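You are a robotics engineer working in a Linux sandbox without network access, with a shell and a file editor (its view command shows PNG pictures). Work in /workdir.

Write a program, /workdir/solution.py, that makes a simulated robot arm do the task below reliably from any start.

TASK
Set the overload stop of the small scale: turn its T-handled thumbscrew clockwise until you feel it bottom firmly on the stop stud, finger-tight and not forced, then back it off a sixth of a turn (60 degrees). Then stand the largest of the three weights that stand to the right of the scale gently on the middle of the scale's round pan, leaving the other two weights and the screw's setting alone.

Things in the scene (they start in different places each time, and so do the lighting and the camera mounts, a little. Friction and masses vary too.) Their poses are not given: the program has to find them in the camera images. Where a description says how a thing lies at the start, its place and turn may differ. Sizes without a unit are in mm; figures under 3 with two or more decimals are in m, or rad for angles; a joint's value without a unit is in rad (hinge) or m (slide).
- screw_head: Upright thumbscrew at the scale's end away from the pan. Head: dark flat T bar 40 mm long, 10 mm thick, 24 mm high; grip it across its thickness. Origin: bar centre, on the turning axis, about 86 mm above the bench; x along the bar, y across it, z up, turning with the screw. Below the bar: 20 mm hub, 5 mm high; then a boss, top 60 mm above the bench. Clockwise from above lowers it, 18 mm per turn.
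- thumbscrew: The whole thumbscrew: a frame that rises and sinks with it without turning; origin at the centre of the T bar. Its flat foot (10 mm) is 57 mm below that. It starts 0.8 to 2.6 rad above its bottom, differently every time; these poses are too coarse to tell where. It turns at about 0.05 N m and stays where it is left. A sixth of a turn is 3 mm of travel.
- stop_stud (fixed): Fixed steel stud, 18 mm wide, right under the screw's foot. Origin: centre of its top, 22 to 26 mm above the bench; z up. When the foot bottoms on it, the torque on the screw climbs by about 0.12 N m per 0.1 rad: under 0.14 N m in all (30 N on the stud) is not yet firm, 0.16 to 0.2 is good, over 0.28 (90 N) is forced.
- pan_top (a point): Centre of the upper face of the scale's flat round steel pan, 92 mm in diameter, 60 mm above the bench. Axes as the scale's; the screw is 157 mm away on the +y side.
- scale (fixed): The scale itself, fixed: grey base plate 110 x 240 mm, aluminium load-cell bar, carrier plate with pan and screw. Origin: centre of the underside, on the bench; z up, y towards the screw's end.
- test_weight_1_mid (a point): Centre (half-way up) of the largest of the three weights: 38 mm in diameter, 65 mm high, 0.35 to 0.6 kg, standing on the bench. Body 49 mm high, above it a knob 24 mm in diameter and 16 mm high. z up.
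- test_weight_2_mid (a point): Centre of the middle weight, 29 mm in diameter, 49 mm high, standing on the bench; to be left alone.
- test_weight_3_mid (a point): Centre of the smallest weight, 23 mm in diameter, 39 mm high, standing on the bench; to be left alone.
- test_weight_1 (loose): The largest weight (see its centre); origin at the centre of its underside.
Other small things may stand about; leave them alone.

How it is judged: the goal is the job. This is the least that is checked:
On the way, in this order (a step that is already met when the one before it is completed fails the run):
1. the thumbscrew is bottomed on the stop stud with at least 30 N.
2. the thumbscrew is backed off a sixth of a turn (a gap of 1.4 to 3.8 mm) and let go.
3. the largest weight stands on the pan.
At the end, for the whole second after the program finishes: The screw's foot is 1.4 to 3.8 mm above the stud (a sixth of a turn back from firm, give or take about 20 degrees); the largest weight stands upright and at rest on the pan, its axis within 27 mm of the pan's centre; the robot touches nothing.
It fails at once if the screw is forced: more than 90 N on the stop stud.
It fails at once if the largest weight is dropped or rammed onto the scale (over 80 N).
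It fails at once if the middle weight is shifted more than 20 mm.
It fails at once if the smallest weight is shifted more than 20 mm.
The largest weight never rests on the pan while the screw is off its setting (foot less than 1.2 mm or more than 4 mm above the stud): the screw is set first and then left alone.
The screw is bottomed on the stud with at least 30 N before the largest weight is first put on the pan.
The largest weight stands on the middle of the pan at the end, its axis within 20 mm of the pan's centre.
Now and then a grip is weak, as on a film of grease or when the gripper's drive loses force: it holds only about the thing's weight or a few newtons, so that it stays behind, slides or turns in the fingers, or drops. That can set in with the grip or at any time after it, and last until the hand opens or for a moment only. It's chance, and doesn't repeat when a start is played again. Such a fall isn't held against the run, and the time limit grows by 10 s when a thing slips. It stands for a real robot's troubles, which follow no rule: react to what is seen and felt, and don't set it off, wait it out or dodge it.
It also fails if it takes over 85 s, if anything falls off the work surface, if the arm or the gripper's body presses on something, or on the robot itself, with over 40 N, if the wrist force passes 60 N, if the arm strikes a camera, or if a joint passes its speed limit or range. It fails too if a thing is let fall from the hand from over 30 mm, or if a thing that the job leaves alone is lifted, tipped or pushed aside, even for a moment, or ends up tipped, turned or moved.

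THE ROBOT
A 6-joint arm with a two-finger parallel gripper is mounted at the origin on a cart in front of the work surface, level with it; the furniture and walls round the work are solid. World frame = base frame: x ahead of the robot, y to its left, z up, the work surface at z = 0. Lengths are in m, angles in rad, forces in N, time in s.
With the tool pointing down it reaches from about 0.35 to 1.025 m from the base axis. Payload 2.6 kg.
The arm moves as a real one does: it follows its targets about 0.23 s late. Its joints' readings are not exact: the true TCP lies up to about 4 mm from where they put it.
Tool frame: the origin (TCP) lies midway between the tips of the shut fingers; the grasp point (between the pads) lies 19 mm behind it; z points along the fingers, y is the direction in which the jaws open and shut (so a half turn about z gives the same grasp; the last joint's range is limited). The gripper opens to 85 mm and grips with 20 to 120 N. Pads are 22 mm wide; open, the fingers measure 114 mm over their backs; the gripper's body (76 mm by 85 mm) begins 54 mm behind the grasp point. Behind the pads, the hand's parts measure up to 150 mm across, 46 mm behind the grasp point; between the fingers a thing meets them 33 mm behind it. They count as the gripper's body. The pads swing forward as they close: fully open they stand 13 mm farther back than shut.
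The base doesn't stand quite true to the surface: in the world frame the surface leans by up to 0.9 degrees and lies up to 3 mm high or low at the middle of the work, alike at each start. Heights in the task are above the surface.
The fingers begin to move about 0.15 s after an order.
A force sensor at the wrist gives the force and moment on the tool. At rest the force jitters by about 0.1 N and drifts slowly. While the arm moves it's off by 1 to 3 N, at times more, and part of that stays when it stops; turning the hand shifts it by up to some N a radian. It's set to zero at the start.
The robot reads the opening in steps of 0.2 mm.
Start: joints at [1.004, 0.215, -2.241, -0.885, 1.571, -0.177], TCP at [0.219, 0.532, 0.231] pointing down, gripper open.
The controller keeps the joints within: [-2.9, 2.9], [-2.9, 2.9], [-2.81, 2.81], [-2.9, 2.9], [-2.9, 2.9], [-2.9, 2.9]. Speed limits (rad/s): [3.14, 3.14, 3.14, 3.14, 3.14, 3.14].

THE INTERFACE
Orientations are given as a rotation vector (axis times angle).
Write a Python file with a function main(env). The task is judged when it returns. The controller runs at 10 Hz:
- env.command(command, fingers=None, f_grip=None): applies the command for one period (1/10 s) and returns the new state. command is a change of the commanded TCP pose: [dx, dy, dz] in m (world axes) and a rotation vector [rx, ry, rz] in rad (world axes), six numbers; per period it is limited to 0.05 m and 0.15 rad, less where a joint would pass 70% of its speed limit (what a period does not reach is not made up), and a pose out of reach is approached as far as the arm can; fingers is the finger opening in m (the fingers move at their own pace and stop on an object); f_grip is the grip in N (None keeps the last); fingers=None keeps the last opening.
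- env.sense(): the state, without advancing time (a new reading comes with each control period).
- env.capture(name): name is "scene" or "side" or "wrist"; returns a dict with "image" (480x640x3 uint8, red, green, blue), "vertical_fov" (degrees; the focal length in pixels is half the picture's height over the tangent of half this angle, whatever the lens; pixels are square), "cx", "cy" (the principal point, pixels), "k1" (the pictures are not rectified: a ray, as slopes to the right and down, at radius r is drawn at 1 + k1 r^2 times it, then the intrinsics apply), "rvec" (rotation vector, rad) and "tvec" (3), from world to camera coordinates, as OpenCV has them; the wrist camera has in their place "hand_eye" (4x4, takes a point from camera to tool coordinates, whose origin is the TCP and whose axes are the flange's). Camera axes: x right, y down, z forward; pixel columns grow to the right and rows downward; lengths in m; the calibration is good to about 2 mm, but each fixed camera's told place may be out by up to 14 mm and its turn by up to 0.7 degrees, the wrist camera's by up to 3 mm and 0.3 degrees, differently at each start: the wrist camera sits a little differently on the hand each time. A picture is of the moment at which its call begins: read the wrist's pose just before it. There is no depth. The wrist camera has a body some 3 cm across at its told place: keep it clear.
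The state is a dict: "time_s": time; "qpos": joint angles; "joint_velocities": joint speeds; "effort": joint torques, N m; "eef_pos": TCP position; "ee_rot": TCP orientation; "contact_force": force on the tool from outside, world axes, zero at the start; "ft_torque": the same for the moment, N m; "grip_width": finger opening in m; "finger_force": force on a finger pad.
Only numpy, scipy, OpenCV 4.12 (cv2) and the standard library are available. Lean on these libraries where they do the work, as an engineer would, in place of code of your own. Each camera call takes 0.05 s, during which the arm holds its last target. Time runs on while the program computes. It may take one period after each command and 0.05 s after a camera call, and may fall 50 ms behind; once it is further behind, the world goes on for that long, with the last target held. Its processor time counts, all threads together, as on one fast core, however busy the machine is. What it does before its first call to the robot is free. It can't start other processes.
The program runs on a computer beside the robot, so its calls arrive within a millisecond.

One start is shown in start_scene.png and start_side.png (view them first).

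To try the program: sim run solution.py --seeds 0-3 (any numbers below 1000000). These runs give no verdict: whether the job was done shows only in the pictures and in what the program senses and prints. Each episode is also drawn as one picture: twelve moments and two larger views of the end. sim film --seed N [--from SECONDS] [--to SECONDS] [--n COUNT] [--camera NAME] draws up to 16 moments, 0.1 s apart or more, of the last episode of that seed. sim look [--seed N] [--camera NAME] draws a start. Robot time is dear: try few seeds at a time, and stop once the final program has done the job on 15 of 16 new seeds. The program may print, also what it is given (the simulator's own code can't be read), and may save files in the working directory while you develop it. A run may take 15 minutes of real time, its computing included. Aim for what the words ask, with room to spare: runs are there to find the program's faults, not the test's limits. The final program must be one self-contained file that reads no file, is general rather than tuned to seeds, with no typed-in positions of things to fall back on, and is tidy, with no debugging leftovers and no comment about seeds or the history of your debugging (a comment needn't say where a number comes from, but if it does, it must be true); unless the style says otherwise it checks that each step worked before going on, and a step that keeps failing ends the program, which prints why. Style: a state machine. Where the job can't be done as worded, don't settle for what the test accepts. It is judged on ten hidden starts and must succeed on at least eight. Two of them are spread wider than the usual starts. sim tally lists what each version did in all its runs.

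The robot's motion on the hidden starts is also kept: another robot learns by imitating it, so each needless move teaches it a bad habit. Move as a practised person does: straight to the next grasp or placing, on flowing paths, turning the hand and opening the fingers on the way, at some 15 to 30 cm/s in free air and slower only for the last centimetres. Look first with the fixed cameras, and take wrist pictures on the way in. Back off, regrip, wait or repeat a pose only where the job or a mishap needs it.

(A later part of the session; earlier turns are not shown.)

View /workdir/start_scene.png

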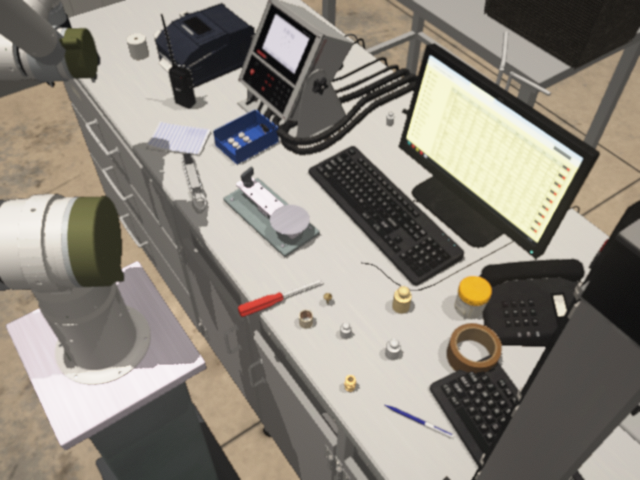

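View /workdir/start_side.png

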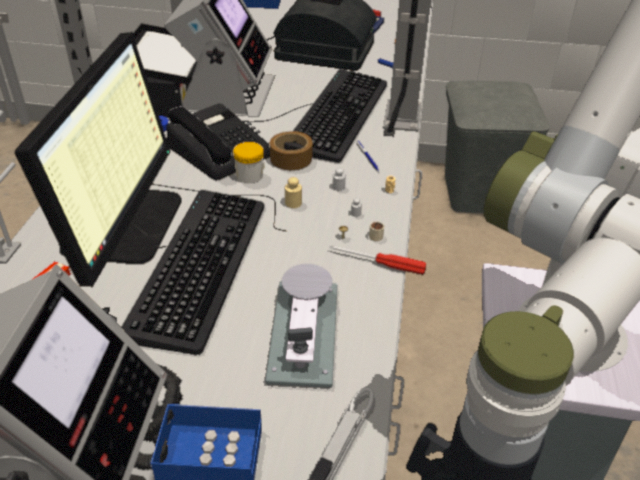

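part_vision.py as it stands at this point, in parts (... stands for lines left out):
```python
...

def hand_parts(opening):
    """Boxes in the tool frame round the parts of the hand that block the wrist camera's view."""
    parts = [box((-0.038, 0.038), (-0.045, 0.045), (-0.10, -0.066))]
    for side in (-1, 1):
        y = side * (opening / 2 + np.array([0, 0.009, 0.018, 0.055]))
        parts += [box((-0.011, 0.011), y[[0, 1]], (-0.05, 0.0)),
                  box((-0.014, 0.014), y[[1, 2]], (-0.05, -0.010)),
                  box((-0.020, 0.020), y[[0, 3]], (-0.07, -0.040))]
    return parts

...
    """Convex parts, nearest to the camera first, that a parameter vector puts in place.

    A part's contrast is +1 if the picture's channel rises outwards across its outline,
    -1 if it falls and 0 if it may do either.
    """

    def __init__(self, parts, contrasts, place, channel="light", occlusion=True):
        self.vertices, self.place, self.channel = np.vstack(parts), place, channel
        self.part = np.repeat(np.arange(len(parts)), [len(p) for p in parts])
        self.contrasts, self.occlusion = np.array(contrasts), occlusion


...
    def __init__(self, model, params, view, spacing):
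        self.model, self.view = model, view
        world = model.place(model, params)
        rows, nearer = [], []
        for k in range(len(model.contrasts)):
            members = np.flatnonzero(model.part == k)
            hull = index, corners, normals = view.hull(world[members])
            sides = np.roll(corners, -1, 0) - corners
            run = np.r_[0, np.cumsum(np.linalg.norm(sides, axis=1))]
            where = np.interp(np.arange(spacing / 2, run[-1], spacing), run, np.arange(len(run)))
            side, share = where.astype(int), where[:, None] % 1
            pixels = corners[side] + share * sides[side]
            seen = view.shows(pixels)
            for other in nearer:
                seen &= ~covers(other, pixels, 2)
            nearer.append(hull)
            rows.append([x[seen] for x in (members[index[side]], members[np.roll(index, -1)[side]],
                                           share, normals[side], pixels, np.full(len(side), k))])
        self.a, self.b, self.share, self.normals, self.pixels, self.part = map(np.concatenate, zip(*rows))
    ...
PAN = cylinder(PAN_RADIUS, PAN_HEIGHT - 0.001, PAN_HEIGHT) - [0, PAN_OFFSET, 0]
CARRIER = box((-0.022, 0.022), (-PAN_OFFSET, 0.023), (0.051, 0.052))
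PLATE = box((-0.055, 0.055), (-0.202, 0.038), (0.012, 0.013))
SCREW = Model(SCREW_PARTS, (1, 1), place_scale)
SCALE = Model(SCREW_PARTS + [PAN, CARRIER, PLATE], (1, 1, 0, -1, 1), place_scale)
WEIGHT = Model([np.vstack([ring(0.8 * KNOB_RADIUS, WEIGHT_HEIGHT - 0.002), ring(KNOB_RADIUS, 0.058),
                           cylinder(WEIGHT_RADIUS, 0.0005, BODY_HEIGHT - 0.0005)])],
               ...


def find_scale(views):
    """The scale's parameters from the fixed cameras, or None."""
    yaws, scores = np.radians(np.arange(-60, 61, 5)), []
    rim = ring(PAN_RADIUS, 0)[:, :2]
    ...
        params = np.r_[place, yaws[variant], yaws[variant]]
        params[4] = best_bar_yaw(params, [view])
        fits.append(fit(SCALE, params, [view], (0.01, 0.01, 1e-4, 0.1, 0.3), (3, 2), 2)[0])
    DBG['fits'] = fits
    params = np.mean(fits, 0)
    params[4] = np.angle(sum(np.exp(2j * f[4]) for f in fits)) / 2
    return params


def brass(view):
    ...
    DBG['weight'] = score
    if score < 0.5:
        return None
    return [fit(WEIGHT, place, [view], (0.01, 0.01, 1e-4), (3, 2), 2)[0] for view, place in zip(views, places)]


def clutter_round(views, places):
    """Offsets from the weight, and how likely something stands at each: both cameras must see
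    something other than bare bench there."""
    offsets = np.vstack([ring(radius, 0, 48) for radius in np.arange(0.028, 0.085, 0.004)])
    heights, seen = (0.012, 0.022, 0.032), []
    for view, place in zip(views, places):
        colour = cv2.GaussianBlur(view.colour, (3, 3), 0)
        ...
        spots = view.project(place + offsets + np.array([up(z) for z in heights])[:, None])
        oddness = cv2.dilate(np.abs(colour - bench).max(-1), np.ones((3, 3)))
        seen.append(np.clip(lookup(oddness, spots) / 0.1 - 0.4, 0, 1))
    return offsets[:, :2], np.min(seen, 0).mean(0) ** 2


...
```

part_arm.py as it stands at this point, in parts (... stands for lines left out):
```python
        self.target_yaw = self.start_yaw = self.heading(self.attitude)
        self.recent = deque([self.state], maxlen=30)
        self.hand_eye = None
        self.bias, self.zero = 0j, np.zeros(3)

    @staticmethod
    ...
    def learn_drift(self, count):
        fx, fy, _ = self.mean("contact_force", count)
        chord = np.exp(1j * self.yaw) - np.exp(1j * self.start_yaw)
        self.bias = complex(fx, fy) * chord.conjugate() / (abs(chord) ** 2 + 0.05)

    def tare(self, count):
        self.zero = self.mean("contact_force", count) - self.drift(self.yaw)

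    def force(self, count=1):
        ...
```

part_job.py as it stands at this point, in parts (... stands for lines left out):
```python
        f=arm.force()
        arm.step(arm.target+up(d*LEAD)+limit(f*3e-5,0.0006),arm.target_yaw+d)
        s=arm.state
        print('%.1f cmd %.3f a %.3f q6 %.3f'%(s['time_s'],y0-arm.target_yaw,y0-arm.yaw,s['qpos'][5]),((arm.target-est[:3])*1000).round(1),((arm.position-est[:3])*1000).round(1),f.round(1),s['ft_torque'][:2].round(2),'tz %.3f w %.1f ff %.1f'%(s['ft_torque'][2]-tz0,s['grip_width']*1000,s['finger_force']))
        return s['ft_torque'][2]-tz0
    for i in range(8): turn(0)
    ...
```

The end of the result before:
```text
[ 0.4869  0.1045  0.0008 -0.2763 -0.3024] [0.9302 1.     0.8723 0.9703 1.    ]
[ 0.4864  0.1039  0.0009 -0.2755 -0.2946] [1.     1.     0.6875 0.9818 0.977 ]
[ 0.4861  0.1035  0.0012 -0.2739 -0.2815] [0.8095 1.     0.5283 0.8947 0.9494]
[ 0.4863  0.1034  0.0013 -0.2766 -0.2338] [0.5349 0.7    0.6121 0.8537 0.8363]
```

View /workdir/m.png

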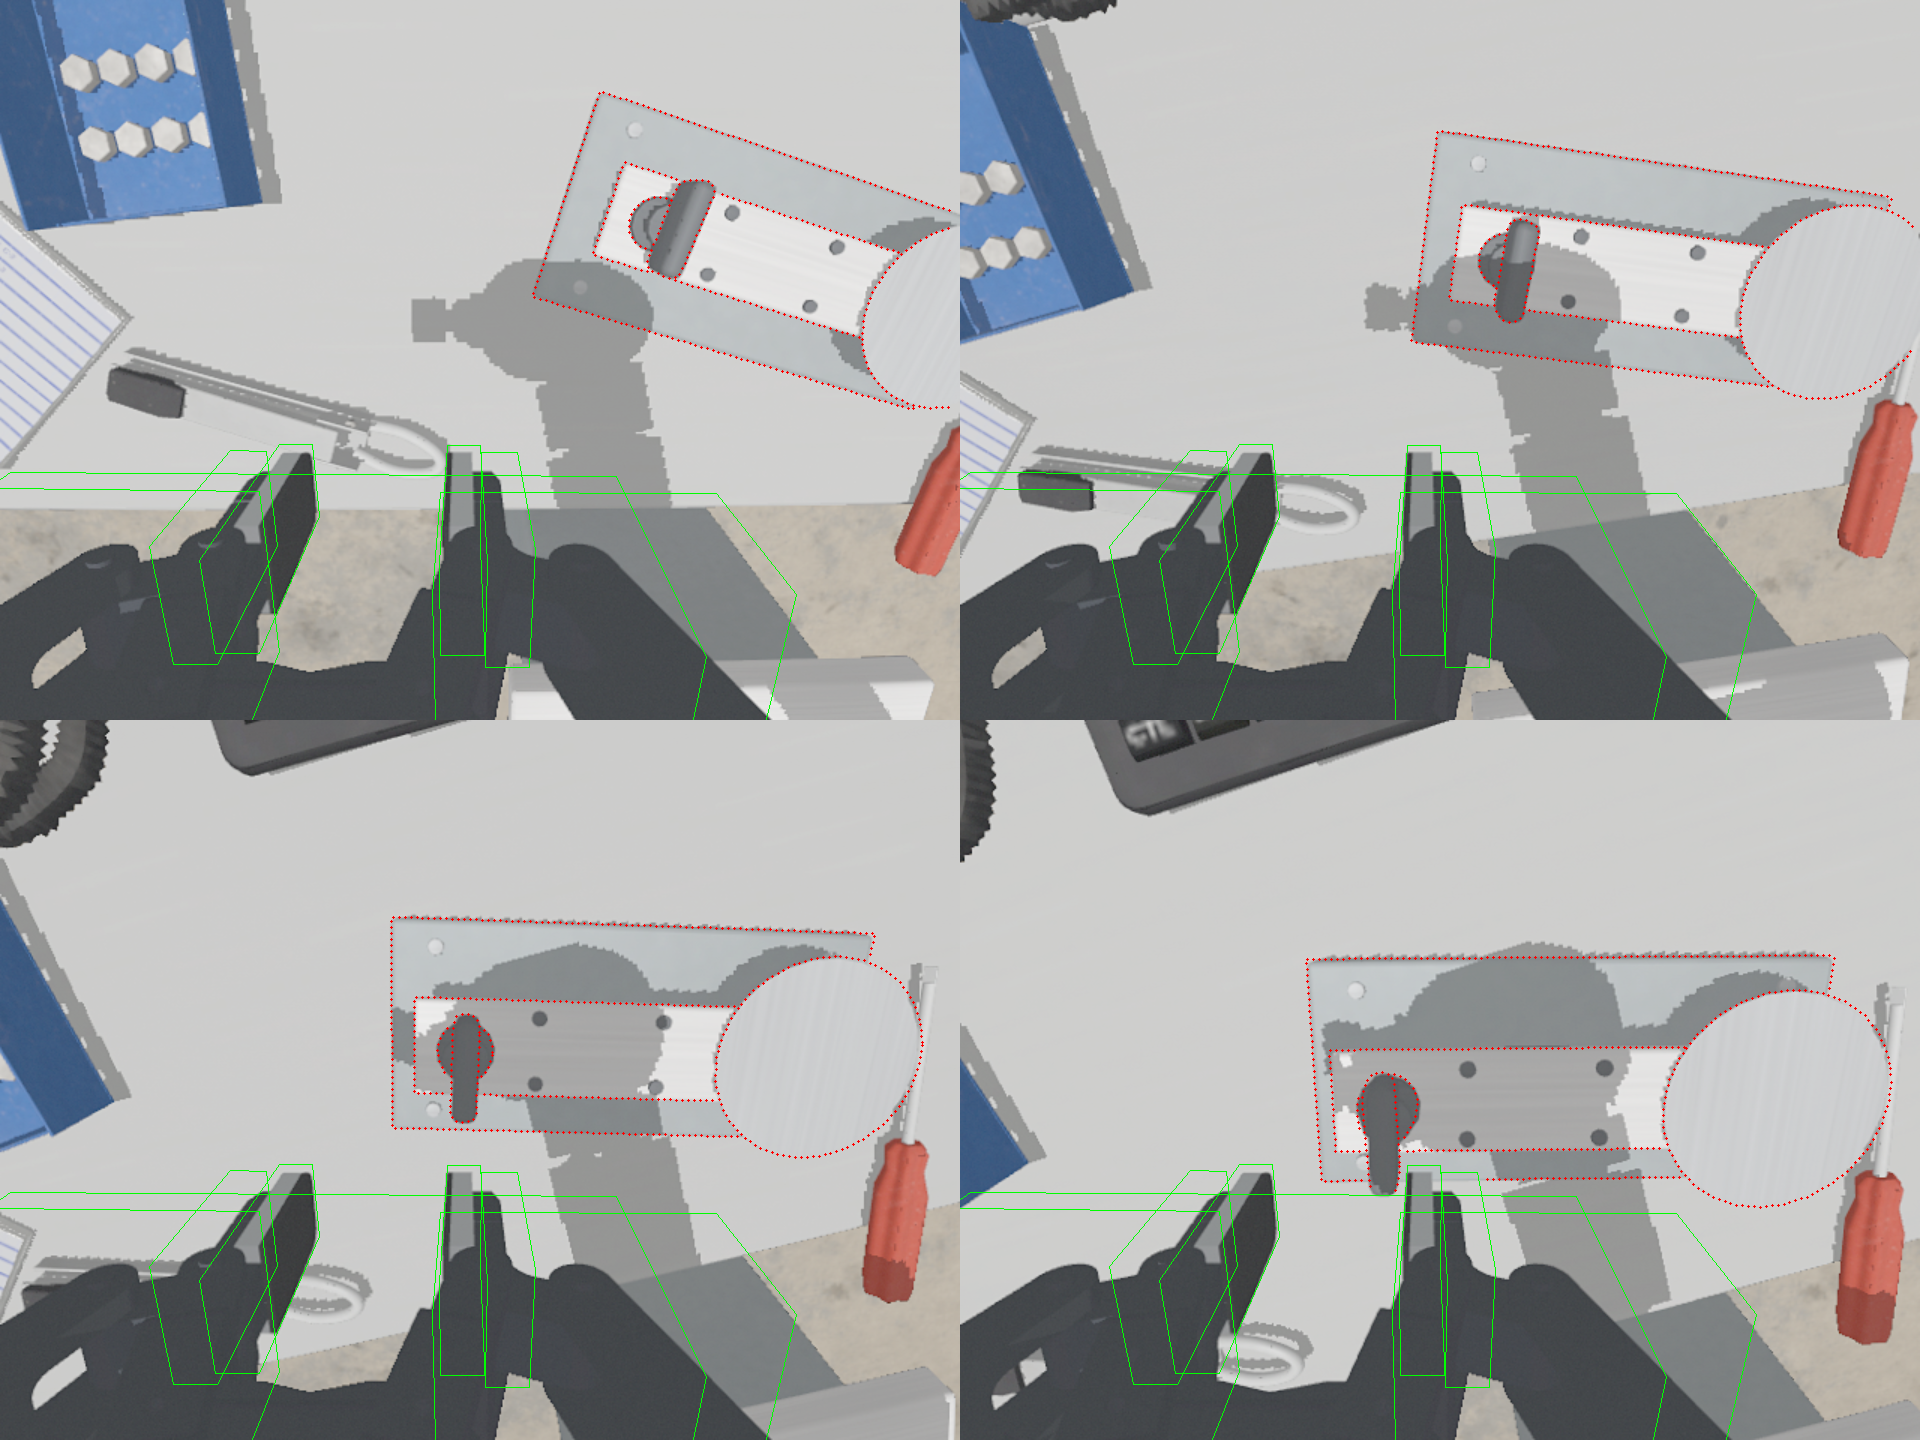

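```bash
cd /workdir; python3 - <<'E'
s=open('part_vision.py').read()
def rep(a,b):
    global s
    assert a in s,a
    s=s.replace(a,b)
rep("box((-0.038, 0.038), (-0.045, 0.045), (-0.10, -0.066))","box((-0.038, 0.008), (-0.045, 0.045), (-0.10, -0.07))")
rep("box((-0.020, 0.020), y[[0, 3]], (-0.07, -0.040))","box((-0.020, 0.013), y[[0, 3]], (-0.07, -0.048))")
rep('''-1 if it falls and 0 if it may do either.
''','''-1 if it falls and 0 if it may do either. The first `alike` parts share a colour, so no
    edge shows where they overlap.
''')
rep('channel="light", occlusion=True','channel="light", alike=0')
rep("self.contrasts, self.occlusion = np.array(contrasts), occlusion","self.contrasts, self.alike = np.array(contrasts), alike")
rep('''        rows, nearer = [], []
        for k in range(len(model.contrasts)):
            members = np.flatnonzero(model.part == k)
            hull = index, corners, normals = view.hull(world[members])
''','''        hulls = [view.hull(world[model.part == k]) for k in range(len(model.contrasts))]
        rows = []
        for k, (index, corners, normals) in enumerate(hulls):
            members = np.flatnonzero(model.part == k)
''')
rep('''            for other in nearer:
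                seen &= ~covers(other, pixels, 2)
            nearer.append(hull)
''','''            for other in hulls[:k] + hulls[k + 1:model.alike]:
                seen &= ~covers(other, pixels, 1.5)
''')
rep("(1, 1), place_scale)","(1, 1), place_scale, alike=2)")
rep("-1, 1), place_scale)","-1, 1), place_scale, alike=2)")
rep('''    """The scale's parameters from the fixed cameras, or None."""''','''    """The scale's parameters as each fixed camera has them, or None."""''')
rep('''    DBG['fits'] = fits
    params = np.mean(fits, 0)
    params[4] = np.angle(sum(np.exp(2j * f[4]) for f in fits)) / 2
    return params
''','''    fits[1][4] = fits[0][4] + wrap(fits[1][4] - fits[0][4], np.pi)
    return np.array(fits)
''')
rep("    return [fit(WEIGHT, place, [view], (0.01, 0.01, 1e-4), (3, 2), 2)[0] for view, place in zip(views, places)]","    return np.array([fit(WEIGHT, place, [view], (0.01, 0.01, 1e-4), (3, 2), 2)[0]\n                     for view, place in zip(views, places)])")
rep("np.arange(0.028, 0.085, 0.004)","np.arange(0.036, 0.085, 0.004)")
rep("heights, seen = (0.012, 0.022, 0.032), []","heights, seen, hidden = (0.012, 0.022, 0.032), [], []")
rep("""    return offsets[:, :2], np.min(seen, 0).mean(0) ** 2""","""        hidden.append([covers(view.hull(WEIGHT.vertices + place), row, 3) for row in spots])
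    return offsets[:, :2], (np.min(seen, 0) * ~np.all(hidden, 0)).mean(0) ** 2""")
open('part_vision.py','w').write(s)
s=open('part_arm.py').read()
rep("self.bias, self.zero = 0j, np.zeros(3)","self.bias, self.twist_drift, self.zero = 0j, 0.0, np.zeros(3)")
rep("""(abs(chord) ** 2 + 0.05)
""","""(abs(chord) ** 2 + 0.05)
        turned = self.yaw - self.start_yaw
        self.twist_drift = self.mean("ft_torque", count)[2] * turned / (turned ** 2 + 0.05)
""")
s+='''
    def twist(self, count=1):
        """The moment on the hand about the vertical, less its drift with the yaw."""
        return self.mean("ft_torque", count)[2] - self.twist_drift * (self.yaw - self.start_yaw)
'''
open('part_arm.py','w').write(s)
E
cat > part_job.py <<'E'


# ---------------------------------------------------------------- the job

SCREW_OPENING, SCREW_GRIP, SCREW_TCP_HEIGHT = 0.036, 40, 0.081
LEAST_TRAVEL, MOST_TRAVEL, BACK_OFF = 0.8, 2.6, np.pi / 3
STUD_STIFFNESS = 1.2  # N m per rad once the foot is down
TOUCH_RISE, FIRM_RISE = 0.04, 0.125  # N m above the running torque
WEIGHT_OPENING, WEIGHT_GRIP, WEIGHT_TCP_HEIGHT = 0.056, 70, 0.023
CARRY_HEIGHT = 0.085
ATTEMPTS = 4


class Tracker:
    """Refines a model's parameters with wrist pictures taken on the way in."""

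    def __init__(self, model, guess, spread):
        self.model, self.guess, self.params, self.spread = model, guess.copy(), guess.copy(), spread
        self.views = []

    def update(self, view):
        params = self.params
        if not self.views:
            params = slide_to_match(self.model, params, view, 44)
            if self.model is SCALE:
                params[4] = best_bar_yaw(params, [view])
        params, support = fit(self.model, params, self.views[-2:] + [view], self.spread)
        print('  fit',params.round(4),support.round(2))
        if support[0] > 0.5 and support.mean() > 0.5:
            self.params = params
            self.views.append(view)

    def correction(self):
        change = self.params - self.guess
        return np.r_[change[:3], change[4] if self.model is SCALE else 0.0]


class Job:
    """The state machine. Each state is a method that gives the next state, or None at the end."""

    def __init__(self, env):
        self.arm = Arm(env)
        self.visits = {}

    def run(self):
        state = self.look
        while state:
            name = state.__name__
            print(name,round(self.arm.state['time_s'],2))
            self.visits[name] = self.visits.get(name, 0) + 1
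            if self.visits[name] > ATTEMPTS:
                raise Failure(f"step '{name}' keeps failing")
            state = state()

    def approach(self, path, tracker, hover):
        """Follows a path to a grasp, steering by wrist pictures. Stops short if they show nothing."""
        arm, goal, picture = self.arm, path.points[-1], None
        for time_left in arm.follow(path, tracker.correction):
            if picture:
                tracker.update(picture())
                picture = None
            elif time_left > 0.3 and np.linalg.norm((arm.position - goal)[:2]) < 0.15:
                picture = arm.snapshot()
            if not tracker.views and time_left < 1.0 and arm.target[2] < goal[2] + hover:
                return False
        return True

    # -- finding things

    def look(self):
        arm = self.arm
        views = arm.fixed_views()
        arm.hand_eye = arm.hand_eye if arm.hand_eye is not None else calibrate_wrist_camera(arm.env.capture("wrist"), arm.width)
        self.scale_seen, self.weight_seen = find_scale(views), find_weight(views)
        if self.scale_seen is None or self.weight_seen is None:
            return self.look
        self.clutter = clutter_round(views, self.weight_seen)
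        self.scale = self.scale_seen.mean(0)
        self.turned, self.firm = 0.0, None
        return self.reach_screw

    # -- the screw

    def reach_screw(self):
        arm = self.arm
        grasp = self.scale[:3] + up(SCREW_TCP_HEIGHT)
        yaws = self.scale[4] + np.pi * np.arange(-2, 3)
        angles = arm.wrist_angle(grasp, yaws)
        yaw = yaws[np.argmax(np.where(angles < 0.4, angles, -np.inf))]
        arm.opening = SCREW_OPENING
        tracker = Tracker(SCALE, self.scale, (0.01, 0.01, 0.005, 0.1, 0.3))
        if not self.approach(Path([arm.target, grasp + up(0.10), grasp], (arm.target_yaw, yaw)), tracker, 0.05):
            raise Failure("the wrist camera does not find the screw")
        self.scale = tracker.params
        return self.grip_screw

    def grip_screw(self):
        arm = self.arm
        arm.hold(2)
        arm.opening, arm.grip = 0.0, SCREW_GRIP
        arm.hold(2)
        arm.learn_drift(3)
        arm.tare(3)
        self.twist_zero = arm.twist(5)
        before = arm.position
        arm.hold(2)
        print('  bias',np.round(arm.bias,2),round(arm.twist_drift,3),'shift',((arm.position-before)*1e3).round(1),((before-arm.target)*1e3).round(1),arm.width,arm.state['finger_force'])
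        arm.step(arm.target + (arm.position - before) * [1, 1, 0])
        self.bar_width = arm.width
        self.grip_yaw = arm.yaw
        return self.tighten

    def turn_screw(self, angle):
        """One period of turning clockwise, along the thread and yielding to sideways forces."""
        arm = self.arm
        force = arm.force()
        give = limit(1e-5 * (force - limit(force, 6.0)), 0.0003)
        arm.step(arm.target - up(angle * LEAD) + give, arm.target_yaw - angle)
        s=arm.state
        print('   %.1f cmd %.3f a %.3f q6 %.2f'%(s['time_s'],self.grip_yaw-arm.target_yaw,self.grip_yaw-arm.yaw,s['qpos'][5]),arm.force().round(0),'T %.3f w %.1f ff %.1f'%(self.screw_torque(),s['grip_width']*1000,s['finger_force']))

    def screw_torque(self, count=1):
        """The torque that drives the screw; on so steep a thread an axial push counts too."""
        return self.arm.twist(count) - self.twist_zero + LEAD * self.arm.force(count)[2]

    def tighten(self):
        arm, samples = self.arm, []
        while True:
            ahead = self.grip_yaw - arm.target_yaw
            self.turn_screw(np.clip(0.3 * (LEAST_TRAVEL - 0.05 - ahead), 0.028, 0.07))
            angle, torque = self.grip_yaw - arm.yaw, self.screw_torque()
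            running = [t for a, t in samples if angle - 0.55 < a < angle - 0.12 and a > 0.02]
            samples.append((angle, torque))
            if len(running) >= 3:
                self.running = np.median(running)
                if torque - self.running > TOUCH_RISE:
                    return self.seat
            if arm.state["qpos"][5] > WRIST_RANGE - 0.1:
                raise Failure("out of wrist range")

    def seat(self):
        arm = self.arm
        count = 1
        for _ in range(5):
            short = FIRM_RISE - (self.screw_torque(count) - self.running)
            print('  running %.3f short %.3f'%(self.running,short))
            if count > 1 and short < 0.015:
                self.firm = arm.yaw
                return self.back_off
            self.turn_screw(arm.target_yaw - arm.yaw + min(short, 0.09) / STUD_STIFFNESS)
            for _ in range(4):
                self.turn_screw(0.0)
            count = 3
        raise Failure("no firm")

    def back_off(self):
        arm = self.arm
        start = arm.target_yaw
        for u in np.linspace(0, 1, 15)[1:]:
            self.turn_screw(arm.target_yaw - (start + smoothstep(u) * (self.firm + BACK_OFF - start)))
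        for _ in range(3):
            self.turn_screw(0.0)
        arm.opening = SCREW_OPENING
        arm.hold(2)
        print('  backed',np.degrees(arm.yaw-self.firm))
        self.weight = self.weight_seen.mean(0) + self.scale[:3] - self.scale_seen.mean(0)[:3]
        return self.reach_weight

    # -- the weight

    def reach_weight(self):
        arm = self.arm
        grasp = self.weight + up(WEIGHT_TCP_HEIGHT)
        yaws = arm.target_yaw + np.radians(np.arange(-180, 181, 5))
        cost = (crowding(self.clutter, yaws) + 4 * np.abs(yaws - arm.target_yaw)
                + 1e3 * (np.abs(arm.wrist_angle(grasp, yaws)) > 2.7) + 1e3 * (np.abs(arm.wrist_angle(self.pan, yaws)) > 2.7))
        print('  weight',self.weight.round(4),'turn',np.degrees(yaws[cost.argmin()]-arm.target_yaw).round())
        height = self.scale[2] + 0.145
        path = Path([arm.target, np.r_[arm.target[:2], height], np.r_[grasp[:2], height], grasp],
                    (arm.target_yaw, yaws[cost.argmin()]))
        arm.opening = WEIGHT_OPENING
        tracker = Tracker(WEIGHT, self.weight, (0.01, 0.01, 0.003))
        if not self.approach(path, tracker, 0.065):
            raise Failure("the wrist camera does not find the weight")
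        self.weight = tracker.params
        return self.grip_weight

    @property
    def pan(self):
        return transform(pose(self.scale[:3], up(self.scale[3])), np.array([0, -PAN_OFFSET, PAN_HEIGHT]))

    def show(self):
        arm=self.arm;s=arm.state
        print('   %.1f'%s['time_s'],(arm.target-self.pan)[2].round(4),(arm.position-self.pan).round(4),arm.force().round(1),'w %.1f ff %.1f'%(s['grip_width']*1000,s['finger_force']))

    def grip_weight(self):
        arm = self.arm
        arm.hold(1)
        arm.opening, arm.grip = 0.0, WEIGHT_GRIP
        arm.hold(2)
        arm.tare(2)
        arm.hold(2)
        self.show()
        self.held_at = arm.position[2] - self.weight[2]
        return self.carry

    def carry(self):
        arm = self.arm
        height = self.scale[2] + CARRY_HEIGHT + self.held_at
        above = self.pan + up(self.held_at + 0.006)
        path = Path([arm.target, np.r_[arm.target[:2], height], np.r_[above[:2], height], above],
                    (arm.target_yaw,) * 2, speed=0.22, rounding=0.035)
        for k,_ in enumerate(arm.follow(path)):
            self.show()
            if k%3==0: arm.snapshot()
        return self.set_down

    def set_down(self):
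        arm = self.arm
        while arm.target[2] > self.pan[2] + self.held_at - 0.008:
            arm.step(arm.target - up(0.0015))
            self.show()
            if arm.force()[2] > 3:
                break
        arm.opening = WEIGHT_OPENING
        arm.step(np.r_[arm.target[:2], arm.position[2]])
        self.show()
        for _ in range(2):
            arm.hold(1);self.show()
        for _ in arm.follow(Path([arm.target, arm.target + up(0.08)], (arm.target_yaw,) * 2)):
            pass
        arm.hold(2)
        p,q=fit(WEIGHT,self.pan,[arm.snapshot()()],(.01,.01,.003),(12,5,2));print('  final',((p-self.pan)*1e3).round(1),q)
        return None


def main(env):
    try:
        Job(env).run()
    except Failure as failure:
        print(f"Stopped: {failure}.")
E
cat part_vision.py part_arm.py part_job.py dev_tail.py > dev.py; sim run dev.py --seeds 1-2
```

```text
seed 1: ran (20.3 s, 0.3 s of it while the program computed)
  peaks (forces smoothed over 0.04 s; joint_speed as a share of its limit): {'wrist_N': 18.67, 'joint_speed': 0.34}
  printed:
    look 0.0
    reach_screw 0.0
      fit [0.4734 0.1228 0.0021 0.2905 0.2662] [1.   1.   0.77 0.92 0.99]
      fit [0.473  0.1226 0.0023 0.2899 0.2728] [1.   1.   0.5  0.94 0.97]
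      fit [0.4727 0.1222 0.0022 0.2894 0.2862] [0.9  0.83 0.39 0.72 0.97]
      fit [0.4722 0.1215 0.002  0.2897 0.2887] [1.   0.82 0.42 0.7  0.97]
      fit [0.472  0.1211 0.0022 0.2904 0.2862] [1.   0.96 0.48 0.88 0.98]
    grip_screw 3.5
      bias (-2.91-4.24j) 0.015 shift [ 0.2 -0.8 -0.2] [1.1 1.  2. ] 0.008892 44.40031707286835
    tighten 4.2
       4.3 cmd 0.069 a 0.000 q6 -0.24 [-3. -3.  7.] T 0.068 w 8.9 ff 44.4
       4.4 cmd 0.139 a 0.024 q6 -0.22 [-4. -3.  8.] T 0.071 w 8.9 ff 44.5
       4.5 cmd 0.209 a 0.071 q6 -0.17 [-3. -3.  8.] T 0.067 w 8.9 ff 44.5
       4.6 cmd 0.279 a 0.130 q6 -0.11 [-2. -4.  8.] T 0.083 w 8.9 ff 44.4
       4.7 cmd 0.349 a 0.195 q6 -0.05 [-2. -5.  6.] T 0.062 w 8.9 ff 44.3
       4.8 cmd 0.419 a 0.262 q6 0.02 [-2. -5.  7.] T 0.090 w 8.9 ff 44.3
       4.9 cmd 0.489 a 0.332 q6 0.09 [-2. -6.  6.] T 0.082 w 8.9 ff 44.2
       5.0 cmd 0.559 a 0.401 q6 0.16 [-3. -8.  7.] T 0.059 w 8.9 ff 44.2
       5.1 cmd 0.617 a 0.471 q6 0.23 [-2. -6.  6.] T 0.072 w 8.9 ff 44.2
       5.2 cmd 0.657 a 0.535 q6 0.29 [-2. -7.  6.] T 0.048 w 8.9 ff 44.2
       5.3 cmd 0.685 a 0.589 q6 0.34 [-2. -8.  6.] T 0.057 w 8.9 ff 44.2
       5.4 cmd 0.713 a 0.633 q6 0.39 [-2. -8.  5.] T 0.037 w 8.9 ff 44.2
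       5.5 cmd 0.741 a 0.668 q6 0.42 [-2. -8.  6.] T 0.020 w 8.9 ff 44.2
       5.6 cmd 0.769 a 0.700 q6 0.46 [-2. -8.  5.] T 0.021 w 8.9 ff 44.1
       5.7 cmd 0.797 a 0.730 q6 0.48 [-2. -8.  5.] T 0.018 w 8.9 ff 44.1
       5.8 cmd 0.825 a 0.759 q6 0.51 [-1. -8.  5.] T 0.018 w 8.9 ff 44.1
       5.9 cmd 0.853 a 0.787 q6 0.54 [-2. -8.  5.] T 0.021 w 8.9 ff 44.1
       6.0 cmd 0.881 a 0.815 q6 0.57 [-3. -9.  5.] T 0.007 w 8.9 ff 44.1
       6.1 cmd 0.909 a 0.843 q6 0.60 [-2. -8.  5.] T 0.025 w 8.9 ff 44.1
       6.2 cmd 0.937 a 0.871 q6 0.63 [-2. -8.  5.] T 0.013 w 8.9 ff 44.1
       6.3 cmd 0.965 a 0.899 q6 0.65 [-2. -9.  4.] T 0.004 w 8.9 ff 44.0
       6.4 cmd 0.993 a 0.927 q6 0.68 [-2. -8.  5.] T 0.013 w 8.9 ff 44.0
       6.5 cmd 1.021 a 0.955 q6 0.71 [ -2. -10.   4.] T 0.021 w 8.9 ff 44.0
       6.6 cmd 1.049 a 0.983 q6 0.74 [-2. -9.  4.] T 0.001 w 8.9 ff 44.0
       6.7 cmd 1.077 a 1.011 q6 0.77 [ -3. -10.   5.] T -0.004 w 8.9 ff 44.0
       6.8 cmd 1.105 a 1.039 q6 0.79 [-3. -9.  4.] T -0.006 w 8.9 ff 44.0
       6.9 cmd 1.133 a 1.067 q6 0.82 [-3. -9.  5.] T 0.005 w 8.9 ff 44.0
       7.0 cmd 1.161 a 1.095 q6 0.85 [-3. -9.  5.] T 0.019 w 8.9 ff 44.1
       7.1 cmd 1.189 a 1.123 q6 0.88 [-4. -9.  5.] T -0.016 w 8.9 ff 44.1
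       7.2 cmd 1.217 a 1.151 q6 0.91 [-4. -9.  5.] T -0.003 w 8.9 ff 44.1
       7.3 cmd 1.245 a 1.179 q6 0.93 [ -4. -10.   5.] T -0.006 w 8.9 ff 44.1
       7.4 cmd 1.273 a 1.207 q6 0.96 [ -4. -10.   6.] T 0.007 w 8.9 ff 44.1
       7.5 cmd 1.301 a 1.235 q6 0.99 [-5. -9.  6.] T -0.016 w 8.9 ff 44.1
       7.6 cmd 1.329 a 1.263 q6 1.02 [-5. -9.  5.] T -0.012 w 8.9 ff 44.2
       7.7 cmd 1.357 a 1.291 q6 1.05 [ -5. -10.   6.] T 0.030 w 8.9 ff 44.2
       7.8 cmd 1.385 a 1.319 q6 1.07 [ -6. -10.   7.] T 0.100 w 8.9 ff 44.3
    seat 7.8
      running 0.005 short 0.031
       7.9 cmd 1.344 a 1.343 q6 1.10 [ -6. -10.   7.] T 0.138 w 8.9 ff 44.3
       8.0 cmd 1.344 a 1.347 q6 1.10 [-6. -9.  7.] T 0.155 w 8.9 ff 44.3
       8.1 cmd 1.344 a 1.347 q6 1.10 [-6. -9.  7.] T 0.147 w 8.9 ff 44.3
       8.2 cmd 1.344 a 1.347 q6 1.10 [-6. -9.  7.] T 0.141 w 8.9 ff 44.4
       8.3 cmd 1.344 a 1.346 q6 1.10 [-7. -9.  7.] T 0.115 w 8.9 ff 44.4
      running 0.005 short -0.004
    back_off 8.3
       8.4 cmd 1.329 a 1.345 q6 1.10 [-6. -9.  7.] T 0.065 w 8.9 ff 44.4
       8.5 cmd 1.286 a 1.338 q6 1.09 [-5. -8.  6.] T -0.050 w 8.9 ff 44.3
       8.6 cmd 1.221 a 1.316 q6 1.07 [-5. -7.  6.] T -0.105 w 8.9 ff 44.3
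       8.7 cmd 1.137 a 1.276 q6 1.03 [-4. -7.  6.] T -0.135 w 8.9 ff 44.3
       8.8 cmd 1.040 a 1.216 q6 0.97 [-3. -7.  7.] T -0.162 w 8.9 ff 44.5
       8.9 cmd 0.933 a 1.138 q6 0.89 [-4. -6.  9.] T -0.157 w 8.9 ff 44.8
       9.0 cmd 0.822 a 1.047 q6 0.80 [-4. -5. 11.] T -0.164 w 8.9 ff 45.1
       9.1 cmd 0.710 a 0.947 q6 0.70 [-3. -4. 14.] T -0.145 w 8.9 ff 45.4
       9.2 cmd 0.604 a 0.841 q6 0.59 [-3. -2. 18.] T -0.122 w 8.9 ff 45.9
       9.3 cmd 0.506 a 0.734 q6 0.49 [-3. -0. 18.] T -0.125 w 8.9 ff 46.1
       9.4 cmd 0.422 a 0.631 q6 0.38 [-2.  0. 13.] T -0.118 w 8.9 ff 45.5
       9.5 cmd 0.357 a 0.536 q6 0.29 [ 0.  0. 10.] T -0.103 w 8.9 ff 44.9
       9.6 cmd 0.314 a 0.454 q6 0.21 [2. 2. 8.] T -0.091 w 8.9 ff 44.5
       9.7 cmd 0.299 a 0.389 q6 0.14 [4. 2. 5.] T -0.088 w 8.9 ff 44.1
       9.8 cmd 0.299 a 0.346 q6 0.10 [3. 1. 5.] T -0.087 w 8.9 ff 43.9
       9.9 cmd 0.299 a 0.321 q6 0.07 [ 6.  3. -2.] T -0.074 w 8.9 ff 43.3
       10.0 cmd 0.299 a 0.309 q6 0.06 [ 9.  3. -6.] T -0.083 w 8.9 ff 42.7
      backed 59.8995118518084
    reach_weight 10.2
      weight [ 0.435  -0.2956  0.0021] turn 0.0
      fit [ 0.4379 -0.2954 -0.0036] [0.78]
      fit [ 0.4381 -0.2946 -0.0028] [0.9]
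      fit [ 0.4379 -0.2944 -0.0027] [0.77]
      fit [ 0.4364 -0.2942 -0.0054] [0.71]
      fit [ 0.4352 -0.2939 -0.0068] [0.79]
    grip_weight 13.25
       13.8 -0.046 [-0.0806 -0.2642 -0.0434] [-1.6  1.5  6.3] w 34.9 ff 72.4
    carry 13.75
       13.8 -0.0407 [-0.0806 -0.2642 -0.0435] [-2.1  2.   8.6] w 34.9 ff 72.6
       14.0 -0.0219 [-0.0809 -0.264  -0.0434] [ 1.1 -0.8 -4.1] w 34.9 ff 71.2
       14.1 -0.0009 [-0.0813 -0.2635 -0.0369] [ 0.1  0.6 -6. ] w 34.9 ff 71.0
       14.2 0.0211 [-0.0803 -0.2645 -0.0215] [ 0.8 -0.3 -3.6] w 34.9 ff 71.1
       14.3 0.0464 [-0.0791 -0.2655  0.0058] [ 0.8 -0.7 -3.4] w 34.9 ff 71.1
       14.4 0.0505 [-0.0791 -0.2616  0.0226] [-2.7  0.7 -5.7] w 34.9 ff 71.1
       14.6 0.0505 [-0.0741 -0.2507  0.0385] [-1.  -0.2 -3.7] w 34.9 ff 71.1
       14.7 0.0505 [-0.0675 -0.2259  0.0477] [ 0.4 -0.9 -4.7] w 34.9 ff 71.1
       14.8 0.0505 [-0.0617 -0.2063  0.0497] [ 1.1 -0.4 -4.5] w 34.9 ff 71.1
       14.9 0.0505 [-0.0556 -0.1848  0.05  ] [ 0.4 -1.4 -4.5] w 34.9 ff 71.1
       15.1 0.0505 [-0.0475 -0.1547  0.0495] [-0.4 -0.1 -4.5] w 34.9 ff 71.1
       15.2 0.0505 [-0.0414 -0.1346  0.0493] [-0.2 -0.9 -5.2] w 34.9 ff 71.1
       15.2 0.0505 [-0.035  -0.1139  0.0493] [-0.3  0.1 -5.5] w 34.9 ff 71.1
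       15.4 0.0505 [-0.0277 -0.0866  0.0493] [ 0.7 -0.3 -4.2] w 34.9 ff 71.1
       15.5 0.0505 [-0.0239 -0.0697  0.0493] [ 0.   0.9 -5.7] w 34.9 ff 71.1
       15.6 0.0503 [-0.0181 -0.0543  0.0507] [-0.7 -0.3 -4.8] w 34.9 ff 71.1
       15.8 0.0486 [-0.0114 -0.0348  0.0518] [-0.3  1.4 -6.6] w 34.9 ff 71.1
       15.8 0.0458 [-0.0064 -0.0237  0.0527] [-0.1  0.3 -3.8] w 34.9 ff 71.1
       15.9 0.0405 [-0.0035 -0.0134  0.0502] [ 0.7 -0.1 -4. ] w 34.9 ff 71.1
       16.1 0.0344 [-0.0023 -0.0032  0.0434] [-1.  -0.2 -5.6] w 34.9 ff 71.1
       16.2 0.0322 [-0.0005 -0.001   0.0404] [-0.6  0.6 -4.5] w 34.9 ff 71.1
       16.3 0.0315 [-0.0004  0.0001  0.0364] [-0.1  1.1 -5.1] w 34.9 ff 71.1
    set_down 16.3
       16.4 0.03 [0.0001 0.0007 0.0336] [-0.   0.2 -5. ] w 34.9 ff 71.1
       16.6 0.0285 [0.0005 0.0008 0.0327] [-0.3  0.2 -4.9] w 34.9 ff 71.1
       16.6 0.027 [0.0006 0.0009 0.0314] [-0.2  0.2 -4.5] w 34.9 ff 71.1
       16.8 0.0255 [0.0006 0.0009 0.03  ] [-0.5  0.3 -4.3] w 34.9 ff 71.1
       16.9 0.024 [0.0007 0.0009 0.0285] [ 0.   0.2 -5. ] w 34.9 ff 71.1
       16.9 0.0225 [0.0007 0.001  0.027 ] [-0.3 -0.  -4.3] w 34.9 ff 71.1
       17.1 0.021 [0.0008 0.001  0.0255] [-0.   0.1 -4.7] w 34.9 ff 71.1
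       17.1 0.0195 [0.0008 0.001  0.024 ] [ 0.2  0.7 -4.9] w 34.9 ff 71.1
       17.2 0.018 [0.0008 0.001  0.0225] [-0.2  0.3 -5.1] w 34.9 ff 71.1
       17.4 0.0165 [0.0007 0.001  0.021 ] [ 0.1 -0.1 -5.6] w 34.9 ff 71.1
       17.4 0.021 [0.0006 0.001  0.0195] [ 0.1  0.3 -4.7] w 34.9 ff 71.1
       17.6 0.021 [0.0011 0.001  0.02  ] [ 0.3  0.8 -0.1] w 40.9 ff 0.0
       17.6 0.021 [0.0009 0.0009 0.0198] [-0.7  0.2 -1.3] w 55.1 ff 0.0
      final [-0.8  1.9 -7.6] [1.]
    /workdir/data/run_1799217895769644962.pkl
seed 2: ran (24.15 s, 0.3 s of it while the program computed)
  peaks (forces smoothed over 0.04 s; joint_speed as a share of its limit): {'wrist_N': 21.44, 'joint_speed': 0.34}
  printed:
    look 0.0
    reach_screw 0.0
      fit [ 0.5504  0.1943  0.0018 -0.2312 -0.138 ] [1.   1.   0.75 0.96 0.99]
      fit [ 0.5501  0.1941  0.0018 -0.2306 -0.1304] [0.93 1.   0.71 0.95 0.99]
      fit [ 0.5498  0.1938  0.0019 -0.2299 -0.1195] [0.85 0.88 0.45 0.53 0.97]
      fit [ 0.5494  0.1935  0.0023 -0.2296 -0.1259] [0.86 0.86 0.35 0.62 0.95]
      fit [ 0.5488  0.1935  0.002  -0.2293 -0.1301] [0.96 0.88 0.38 0.49 0.98]
    grip_screw 3.5
      bias (0.05-2.01j) 0.019 shift [-0.1 -1.1 -0.2] [0.9 1.1 1.7] 0.008892 43.74805212020874
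    tighten 4.2
       4.3 cmd 0.070 a 0.003 q6 0.30 [-4. -2.  6.] T 0.061 w 8.9 ff 43.0
       4.4 cmd 0.140 a 0.029 q6 0.32 [-3. -0.  3.] T 0.079 w 8.9 ff 42.7
       4.5 cmd 0.210 a 0.076 q6 0.37 [-3.  1.  3.] T 0.083 w 8.9 ff 42.6
       4.6 cmd 0.280 a 0.135 q6 0.43 [-3. -1.  5.] T 0.082 w 8.9 ff 42.8
       4.7 cmd 0.350 a 0.200 q6 0.49 [-4. -3.  6.] T 0.084 w 8.9 ff 42.9
       4.8 cmd 0.420 a 0.267 q6 0.56 [-4. -2.  5.] T 0.084 w 8.9 ff 43.0
       4.9 cmd 0.490 a 0.336 q6 0.63 [-5. -4.  6.] T 0.091 w 8.9 ff 43.1
       5.0 cmd 0.560 a 0.406 q6 0.70 [-7. -4.  5.] T 0.095 w 8.9 ff 43.2
       5.1 cmd 0.617 a 0.475 q6 0.77 [-6. -5.  7.] T 0.099 w 8.9 ff 43.3
       5.2 cmd 0.657 a 0.539 q6 0.83 [-7. -4.  8.] T 0.073 w 8.9 ff 43.4
       5.3 cmd 0.685 a 0.594 q6 0.89 [-8. -4.  8.] T 0.088 w 8.9 ff 43.4
       5.4 cmd 0.713 a 0.637 q6 0.93 [-9. -4.  9.] T 0.076 w 8.9 ff 43.4
       5.5 cmd 0.741 a 0.673 q6 0.97 [-9. -5.  9.] T 0.084 w 8.9 ff 43.4
       5.6 cmd 0.769 a 0.704 q6 1.00 [-9. -4.  9.] T 0.073 w 8.9 ff 43.4
       5.7 cmd 0.797 a 0.734 q6 1.03 [-8. -5.  8.] T 0.089 w 8.9 ff 43.4
       5.8 cmd 0.825 a 0.763 q6 1.06 [-8. -5.  8.] T 0.077 w 8.9 ff 43.3
       5.9 cmd 0.853 a 0.791 q6 1.09 [-8. -6.  8.] T 0.071 w 8.9 ff 43.3
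       6.0 cmd 0.881 a 0.819 q6 1.11 [-9. -6.  7.] T 0.081 w 8.9 ff 43.2
       6.1 cmd 0.909 a 0.847 q6 1.14 [-9. -5.  7.] T 0.081 w 8.9 ff 43.2
       6.2 cmd 0.937 a 0.875 q6 1.17 [-8. -5.  6.] T 0.104 w 8.9 ff 43.1
       6.3 cmd 0.965 a 0.903 q6 1.20 [-8. -6.  6.] T 0.089 w 8.9 ff 43.1
       6.4 cmd 0.993 a 0.931 q6 1.23 [-9. -6.  5.] T 0.095 w 8.9 ff 43.0
       6.5 cmd 1.021 a 0.959 q6 1.25 [-8. -6.  5.] T 0.084 w 8.9 ff 42.9
       6.6 cmd 1.049 a 0.987 q6 1.28 [-8. -6.  5.] T 0.083 w 8.9 ff 42.9
       6.7 cmd 1.077 a 1.015 q6 1.31 [-7. -5.  4.] T 0.106 w 8.9 ff 42.9
       6.8 cmd 1.105 a 1.043 q6 1.34 [-6. -5.  5.] T 0.096 w 8.9 ff 42.9
       6.9 cmd 1.133 a 1.071 q6 1.37 [-8. -6.  5.] T 0.082 w 8.9 ff 42.9
       7.0 cmd 1.161 a 1.099 q6 1.39 [-7. -6.  5.] T 0.097 w 8.9 ff 42.9
       7.1 cmd 1.189 a 1.127 q6 1.42 [-8. -6.  5.] T 0.099 w 8.9 ff 42.9
       7.2 cmd 1.217 a 1.155 q6 1.45 [-8. -5.  5.] T 0.095 w 8.9 ff 42.9
       7.3 cmd 1.245 a 1.183 q6 1.48 [-8. -5.  5.] T 0.098 w 8.9 ff 42.9
       7.4 cmd 1.273 a 1.211 q6 1.51 [-9. -5.  5.] T 0.085 w 8.9 ff 42.9
       7.5 cmd 1.301 a 1.239 q6 1.53 [-9. -5.  5.] T 0.093 w 8.9 ff 42.8
       7.6 cmd 1.329 a 1.267 q6 1.56 [-8. -5.  5.] T 0.102 w 8.9 ff 42.8
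       7.7 cmd 1.357 a 1.295 q6 1.59 [-9. -5.  4.] T 0.106 w 8.9 ff 42.8
       7.8 cmd 1.385 a 1.323 q6 1.62 [-9. -5.  5.] T 0.100 w 8.9 ff 42.8
       7.9 cmd 1.413 a 1.351 q6 1.65 [-10.  -6.   4.] T 0.103 w 8.9 ff 42.8
       8.0 cmd 1.441 a 1.379 q6 1.67 [-9. -5.  5.] T 0.116 w 8.9 ff 42.8
       8.1 cmd 1.469 a 1.407 q6 1.70 [-8. -5.  6.] T 0.122 w 8.9 ff 42.8
       8.2 cmd 1.497 a 1.435 q6 1.73 [-9. -5.  4.] T 0.108 w 8.9 ff 42.8
       8.3 cmd 1.525 a 1.463 q6 1.76 [-9. -4.  4.] T 0.105 w 8.9 ff 42.7
       8.4 cmd 1.553 a 1.491 q6 1.79 [-9. -4.  4.] T 0.116 w 8.9 ff 42.7
       8.5 cmd 1.581 a 1.519 q6 1.81 [-9. -5.  4.] T 0.107 w 8.9 ff 42.7
       8.6 cmd 1.609 a 1.547 q6 1.84 [-9. -4.  3.] T 0.118 w 8.9 ff 42.7
       8.7 cmd 1.637 a 1.575 q6 1.87 [-9. -4.  4.] T 0.132 w 8.9 ff 42.7
       8.8 cmd 1.665 a 1.603 q6 1.90 [-9. -4.  4.] T 0.130 w 8.9 ff 42.7
       8.9 cmd 1.693 a 1.631 q6 1.93 [-9. -3.  4.] T 0.113 w 8.9 ff 42.7
       9.0 cmd 1.721 a 1.659 q6 1.95 [-10.  -3.   4.] T 0.121 w 8.9 ff 42.7
       9.1 cmd 1.749 a 1.687 q6 1.98 [-10.  -3.   4.] T 0.122 w 8.9 ff 42.7
       9.2 cmd 1.777 a 1.715 q6 2.01 [-9. -3.  3.] T 0.129 w 8.9 ff 42.7
       9.3 cmd 1.805 a 1.743 q6 2.04 [-9. -3.  4.] T 0.125 w 8.9 ff 42.7
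       9.4 cmd 1.833 a 1.770 q6 2.06 [-10.  -3.   4.] T 0.132 w 8.9 ff 42.7
       9.5 cmd 1.861 a 1.798 q6 2.09 [-10.  -3.   3.] T 0.145 w 8.9 ff 42.7
       9.6 cmd 1.889 a 1.826 q6 2.12 [-9. -3.  3.] T 0.148 w 8.9 ff 42.7
       9.7 cmd 1.917 a 1.854 q6 2.15 [-9. -3.  4.] T 0.128 w 8.9 ff 42.7
       9.8 cmd 1.945 a 1.882 q6 2.18 [-9. -3.  3.] T 0.128 w 8.9 ff 42.7
       9.9 cmd 1.973 a 1.910 q6 2.20 [-9. -2.  3.] T 0.131 w 8.9 ff 42.7
       10.0 cmd 2.001 a 1.938 q6 2.23 [-10.  -2.   4.] T 0.128 w 8.9 ff 42.7
       10.1 cmd 2.029 a 1.966 q6 2.26 [-9. -2.  3.] T 0.144 w 8.9 ff 42.7
       10.2 cmd 2.057 a 1.994 q6 2.29 [-10.  -2.   3.] T 0.153 w 8.9 ff 42.6
       10.3 cmd 2.085 a 2.022 q6 2.32 [-9. -1.  3.] T 0.137 w 8.9 ff 42.6
       10.4 cmd 2.113 a 2.050 q6 2.34 [-10.  -1.   3.] T 0.145 w 8.9 ff 42.6
       10.5 cmd 2.141 a 2.078 q6 2.37 [-9. -1.  3.] T 0.164 w 8.9 ff 42.6
       10.6 cmd 2.169 a 2.106 q6 2.40 [-9. -0.  3.] T 0.142 w 8.9 ff 42.6
       10.7 cmd 2.197 a 2.133 q6 2.43 [-8.  1.  3.] T 0.136 w 8.9 ff 42.6
       10.8 cmd 2.225 a 2.161 q6 2.46 [-9.  0.  4.] T 0.144 w 8.9 ff 42.6
       10.9 cmd 2.253 a 2.189 q6 2.48 [-9.  0.  4.] T 0.180 w 8.9 ff 42.7
    seat 10.9
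      running 0.131 short 0.077
       11.0 cmd 2.253 a 2.215 q6 2.51 [-9.  0.  4.] T 0.225 w 8.9 ff 42.7
       11.1 cmd 2.253 a 2.233 q6 2.53 [-9.  0.  4.] T 0.282 w 8.9 ff 42.8
       11.2 cmd 2.253 a 2.242 q6 2.54 [-9.  1.  4.] T 0.277 w 8.9 ff 42.7
       11.3 cmd 2.253 a 2.246 q6 2.54 [-9.  1.  4.] T 0.285 w 8.9 ff 42.7
       11.4 cmd 2.253 a 2.249 q6 2.54 [-8.  1.  4.] T 0.305 w 8.9 ff 42.7
      running 0.131 short -0.033
    back_off 11.4
       11.5 cmd 2.238 a 2.249 q6 2.54 [-8.  0.  4.] T 0.300 w 8.9 ff 42.7
       11.6 cmd 2.195 a 2.248 q6 2.54 [-8.  1.  3.] T 0.264 w 8.9 ff 42.6
       11.7 cmd 2.129 a 2.227 q6 2.52 [-7.  1.  3.] T 0.091 w 8.9 ff 42.6
       11.8 cmd 2.044 a 2.186 q6 2.48 [-8.  1.  5.] T 0.012 w 8.9 ff 42.7
       11.9 cmd 1.946 a 2.126 q6 2.42 [-8. -0.  6.] T -0.009 w 8.9 ff 42.9
       12.0 cmd 1.839 a 2.049 q6 2.34 [-8. -1.  9.] T 0.001 w 8.9 ff 43.3
       12.1 cmd 1.727 a 1.958 q6 2.25 [-9. -1. 10.] T -0.007 w 8.9 ff 43.7
       12.2 cmd 1.615 a 1.857 q6 2.15 [-8. -3. 14.] T -0.024 w 8.9 ff 44.1
       12.3 cmd 1.508 a 1.751 q6 2.05 [-9. -3. 16.] T -0.016 w 8.9 ff 44.4
       12.4 cmd 1.410 a 1.644 q6 1.94 [-9. -3. 18.] T -0.023 w 8.9 ff 44.6
       12.5 cmd 1.326 a 1.541 q6 1.83 [-8. -5. 18.] T -0.024 w 8.9 ff 44.8
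       12.6 cmd 1.260 a 1.446 q6 1.74 [-6. -4. 16.] T -0.023 w 8.9 ff 44.5
       12.7 cmd 1.217 a 1.363 q6 1.66 [-2. -4. 13.] T -0.023 w 8.9 ff 44.0
       12.8 cmd 1.201 a 1.299 q6 1.59 [ 0. -1. 10.] T -0.034 w 8.9 ff 43.5
       12.9 cmd 1.201 a 1.255 q6 1.55 [ 2. -1.  7.] T -0.027 w 8.9 ff 43.2
       13.0 cmd 1.201 a 1.231 q6 1.52 [ 3. -2.  5.] T -0.020 w 8.9 ff 43.0
       13.1 cmd 1.201 a 1.218 q6 1.51 [ 4. -1.  5.] T -0.040 w 8.9 ff 42.9
      backed 59.62602508922041
    reach_weight 13.3
      weight [ 0.468  -0.3223  0.002 ] turn 0.0
      fit [ 0.4693 -0.3276 -0.0093] [1.]
      fit [ 0.4692 -0.3264 -0.0063] [1.]
      fit [ 0.4688 -0.3262 -0.0058] [0.65]
      fit [ 0.4682 -0.3256 -0.0053] [0.65]
      fit [ 0.468  -0.3239 -0.0073] [0.69]
    grip_weight 16.75
       17.2 -0.0463 [-0.0445 -0.3647 -0.044 ] [-0.6 -0.1  2.2] w 34.7 ff 70.3
    carry 17.25
       17.4 -0.0408 [-0.0445 -0.3647 -0.044 ] [-1.2  0.7  6.1] w 34.7 ff 70.7
       17.5 -0.0218 [-0.0448 -0.3643 -0.044 ] [ 1.3 -1.1 -4.1] w 34.7 ff 69.9
       17.6 -0.0007 [-0.0455 -0.3632 -0.0379] [ 1.3  0.6 -6.8] w 34.5 ff 70.3
       17.7 0.0213 [-0.044  -0.3649 -0.0214] [ 0.4 -1.  -6.6] w 34.5 ff 70.4
       17.9 0.0463 [-0.043  -0.3656  0.0059] [ 0.2 -0.2 -3.7] w 34.5 ff 70.4
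       17.9 0.0503 [-0.0433 -0.3603  0.0226] [-1.1 -0.8 -5.8] w 34.5 ff 70.4
       18.1 0.0503 [-0.0403 -0.3486  0.0386] [ 0.6 -1.9 -2.5] w 34.5 ff 70.4
       18.2 0.0503 [-0.038  -0.3223  0.0474] [ 0.6 -1.5 -5. ] w 34.5 ff 70.4
       18.3 0.0503 [-0.0365 -0.3012  0.0482] [ 0.3  0.7 -4. ] w 34.5 ff 70.3
       18.4 0.0503 [-0.0347 -0.2784  0.048 ] [-0.4 -0.6 -6.3] w 34.5 ff 70.3
       18.6 0.0503 [-0.0307 -0.2478  0.0489] [-0.3  1.3 -7.6] w 34.5 ff 70.3
       18.6 0.0503 [-0.0278 -0.2273  0.0492] [ 0.5  0.4 -5.1] w 34.5 ff 70.3
       18.8 0.0503 [-0.0251 -0.2048  0.0492] [ 0.7  1.2 -5.5] w 34.5 ff 70.3
       18.9 0.0503 [-0.0214 -0.174   0.0493] [ 0.1 -0.4 -6.4] w 34.5 ff 70.3
       19.0 0.0503 [-0.0186 -0.1532  0.0494] [ 0.8  1.2 -7.6] w 34.5 ff 70.3
       19.1 0.0503 [-0.0159 -0.1311  0.0494] [ 0.9 -0.6 -6. ] w 34.5 ff 70.3
       19.2 0.0503 [-0.0125 -0.102   0.0495] [-0.7 -1.3 -5.1] w 34.5 ff 70.3
       19.4 0.0503 [-0.0105 -0.0839  0.0495] [-0.7  0.1 -5.6] w 34.5 ff 70.3
       19.4 0.0503 [-0.0093 -0.0661  0.0495] [-0.4  1.  -6.6] w 34.5 ff 70.3
       19.6 0.0494 [-0.0072 -0.0442  0.0502] [-0.6 -0.9 -6.2] w 34.5 ff 70.3
       19.7 0.0477 [-0.0036 -0.0319  0.0518] [-0.3  0.3 -5.7] w 34.5 ff 70.3
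       19.8 0.0441 [-0.001  -0.0203  0.0526] [ 0.4  0.3 -4. ] w 34.5 ff 70.3
       19.9 0.0367 [-0.0014 -0.0071  0.047 ] [ 0.1  1.2 -7.1] w 34.5 ff 70.3
       20.1 0.0333 [-0.0003 -0.0028  0.0434] [-0.1  0.5 -4.7] w 34.5 ff 70.3
       20.1 0.0313 [-0.0002 -0.0009  0.0387] [ 0.2  0.3 -6.3] w 34.5 ff 70.3
    set_down 20.15
       20.3 0.0298 [0.0001 0.0003 0.0342] [-0.2  0.  -5.8] w 34.5 ff 70.3
       20.4 0.0283 [0.0005 0.0006 0.0327] [ 0.4  0.3 -5.7] w 34.5 ff 70.3
       20.5 0.0268 [0.0007 0.0007 0.0313] [-0.1  0.6 -5.7] w 34.5 ff 70.3
       20.6 0.0253 [0.0008 0.0008 0.0298] [ 0.1  0.6 -5.7] w 34.5 ff 70.3
       20.7 0.0238 [0.0009 0.0009 0.0283] [ 0.4  0.9 -5.9] w 34.5 ff 70.3
       20.8 0.0223 [0.0009 0.001  0.0268] [-0.2  0.3 -5.5] w 34.5 ff 70.3
       20.9 0.0208 [0.0009 0.001  0.0253] [-0.6 -0.4 -5.4] w 34.5 ff 70.3
       21.0 0.0193 [0.0009 0.001  0.0238] [ 0.1  0.4 -5.3] w 34.5 ff 70.3
       21.1 0.0178 [0.001  0.001  0.0223] [ 0.2  0.9 -5.6] w 34.5 ff 70.3
       21.2 0.0163 [0.0009 0.001  0.0208] [-0.8  0.4 -5.5] w 34.5 ff 70.3
       21.3 0.0208 [0.0008 0.001  0.0193] [-0.2  1.  -6.1] w 34.5 ff 70.3
       21.4 0.0208 [0.0013 0.001  0.0199] [-0.2  0.3  0.1] w 40.5 ff 0.0
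       21.5 0.0208 [0.001  0.0009 0.0197] [-0.5  0.3 -0.9] w 54.9 ff 0.0
      final [ 1.4  1.9 -8.4] [0.98333333]
    /workdir/data/run_1799217902616347984.pkl
seed 1 drawn, picture: /workdir/pics/film_36_1.png
seed 2 drawn, picture: /workdir/pics/film_36_2.png
2 run
```

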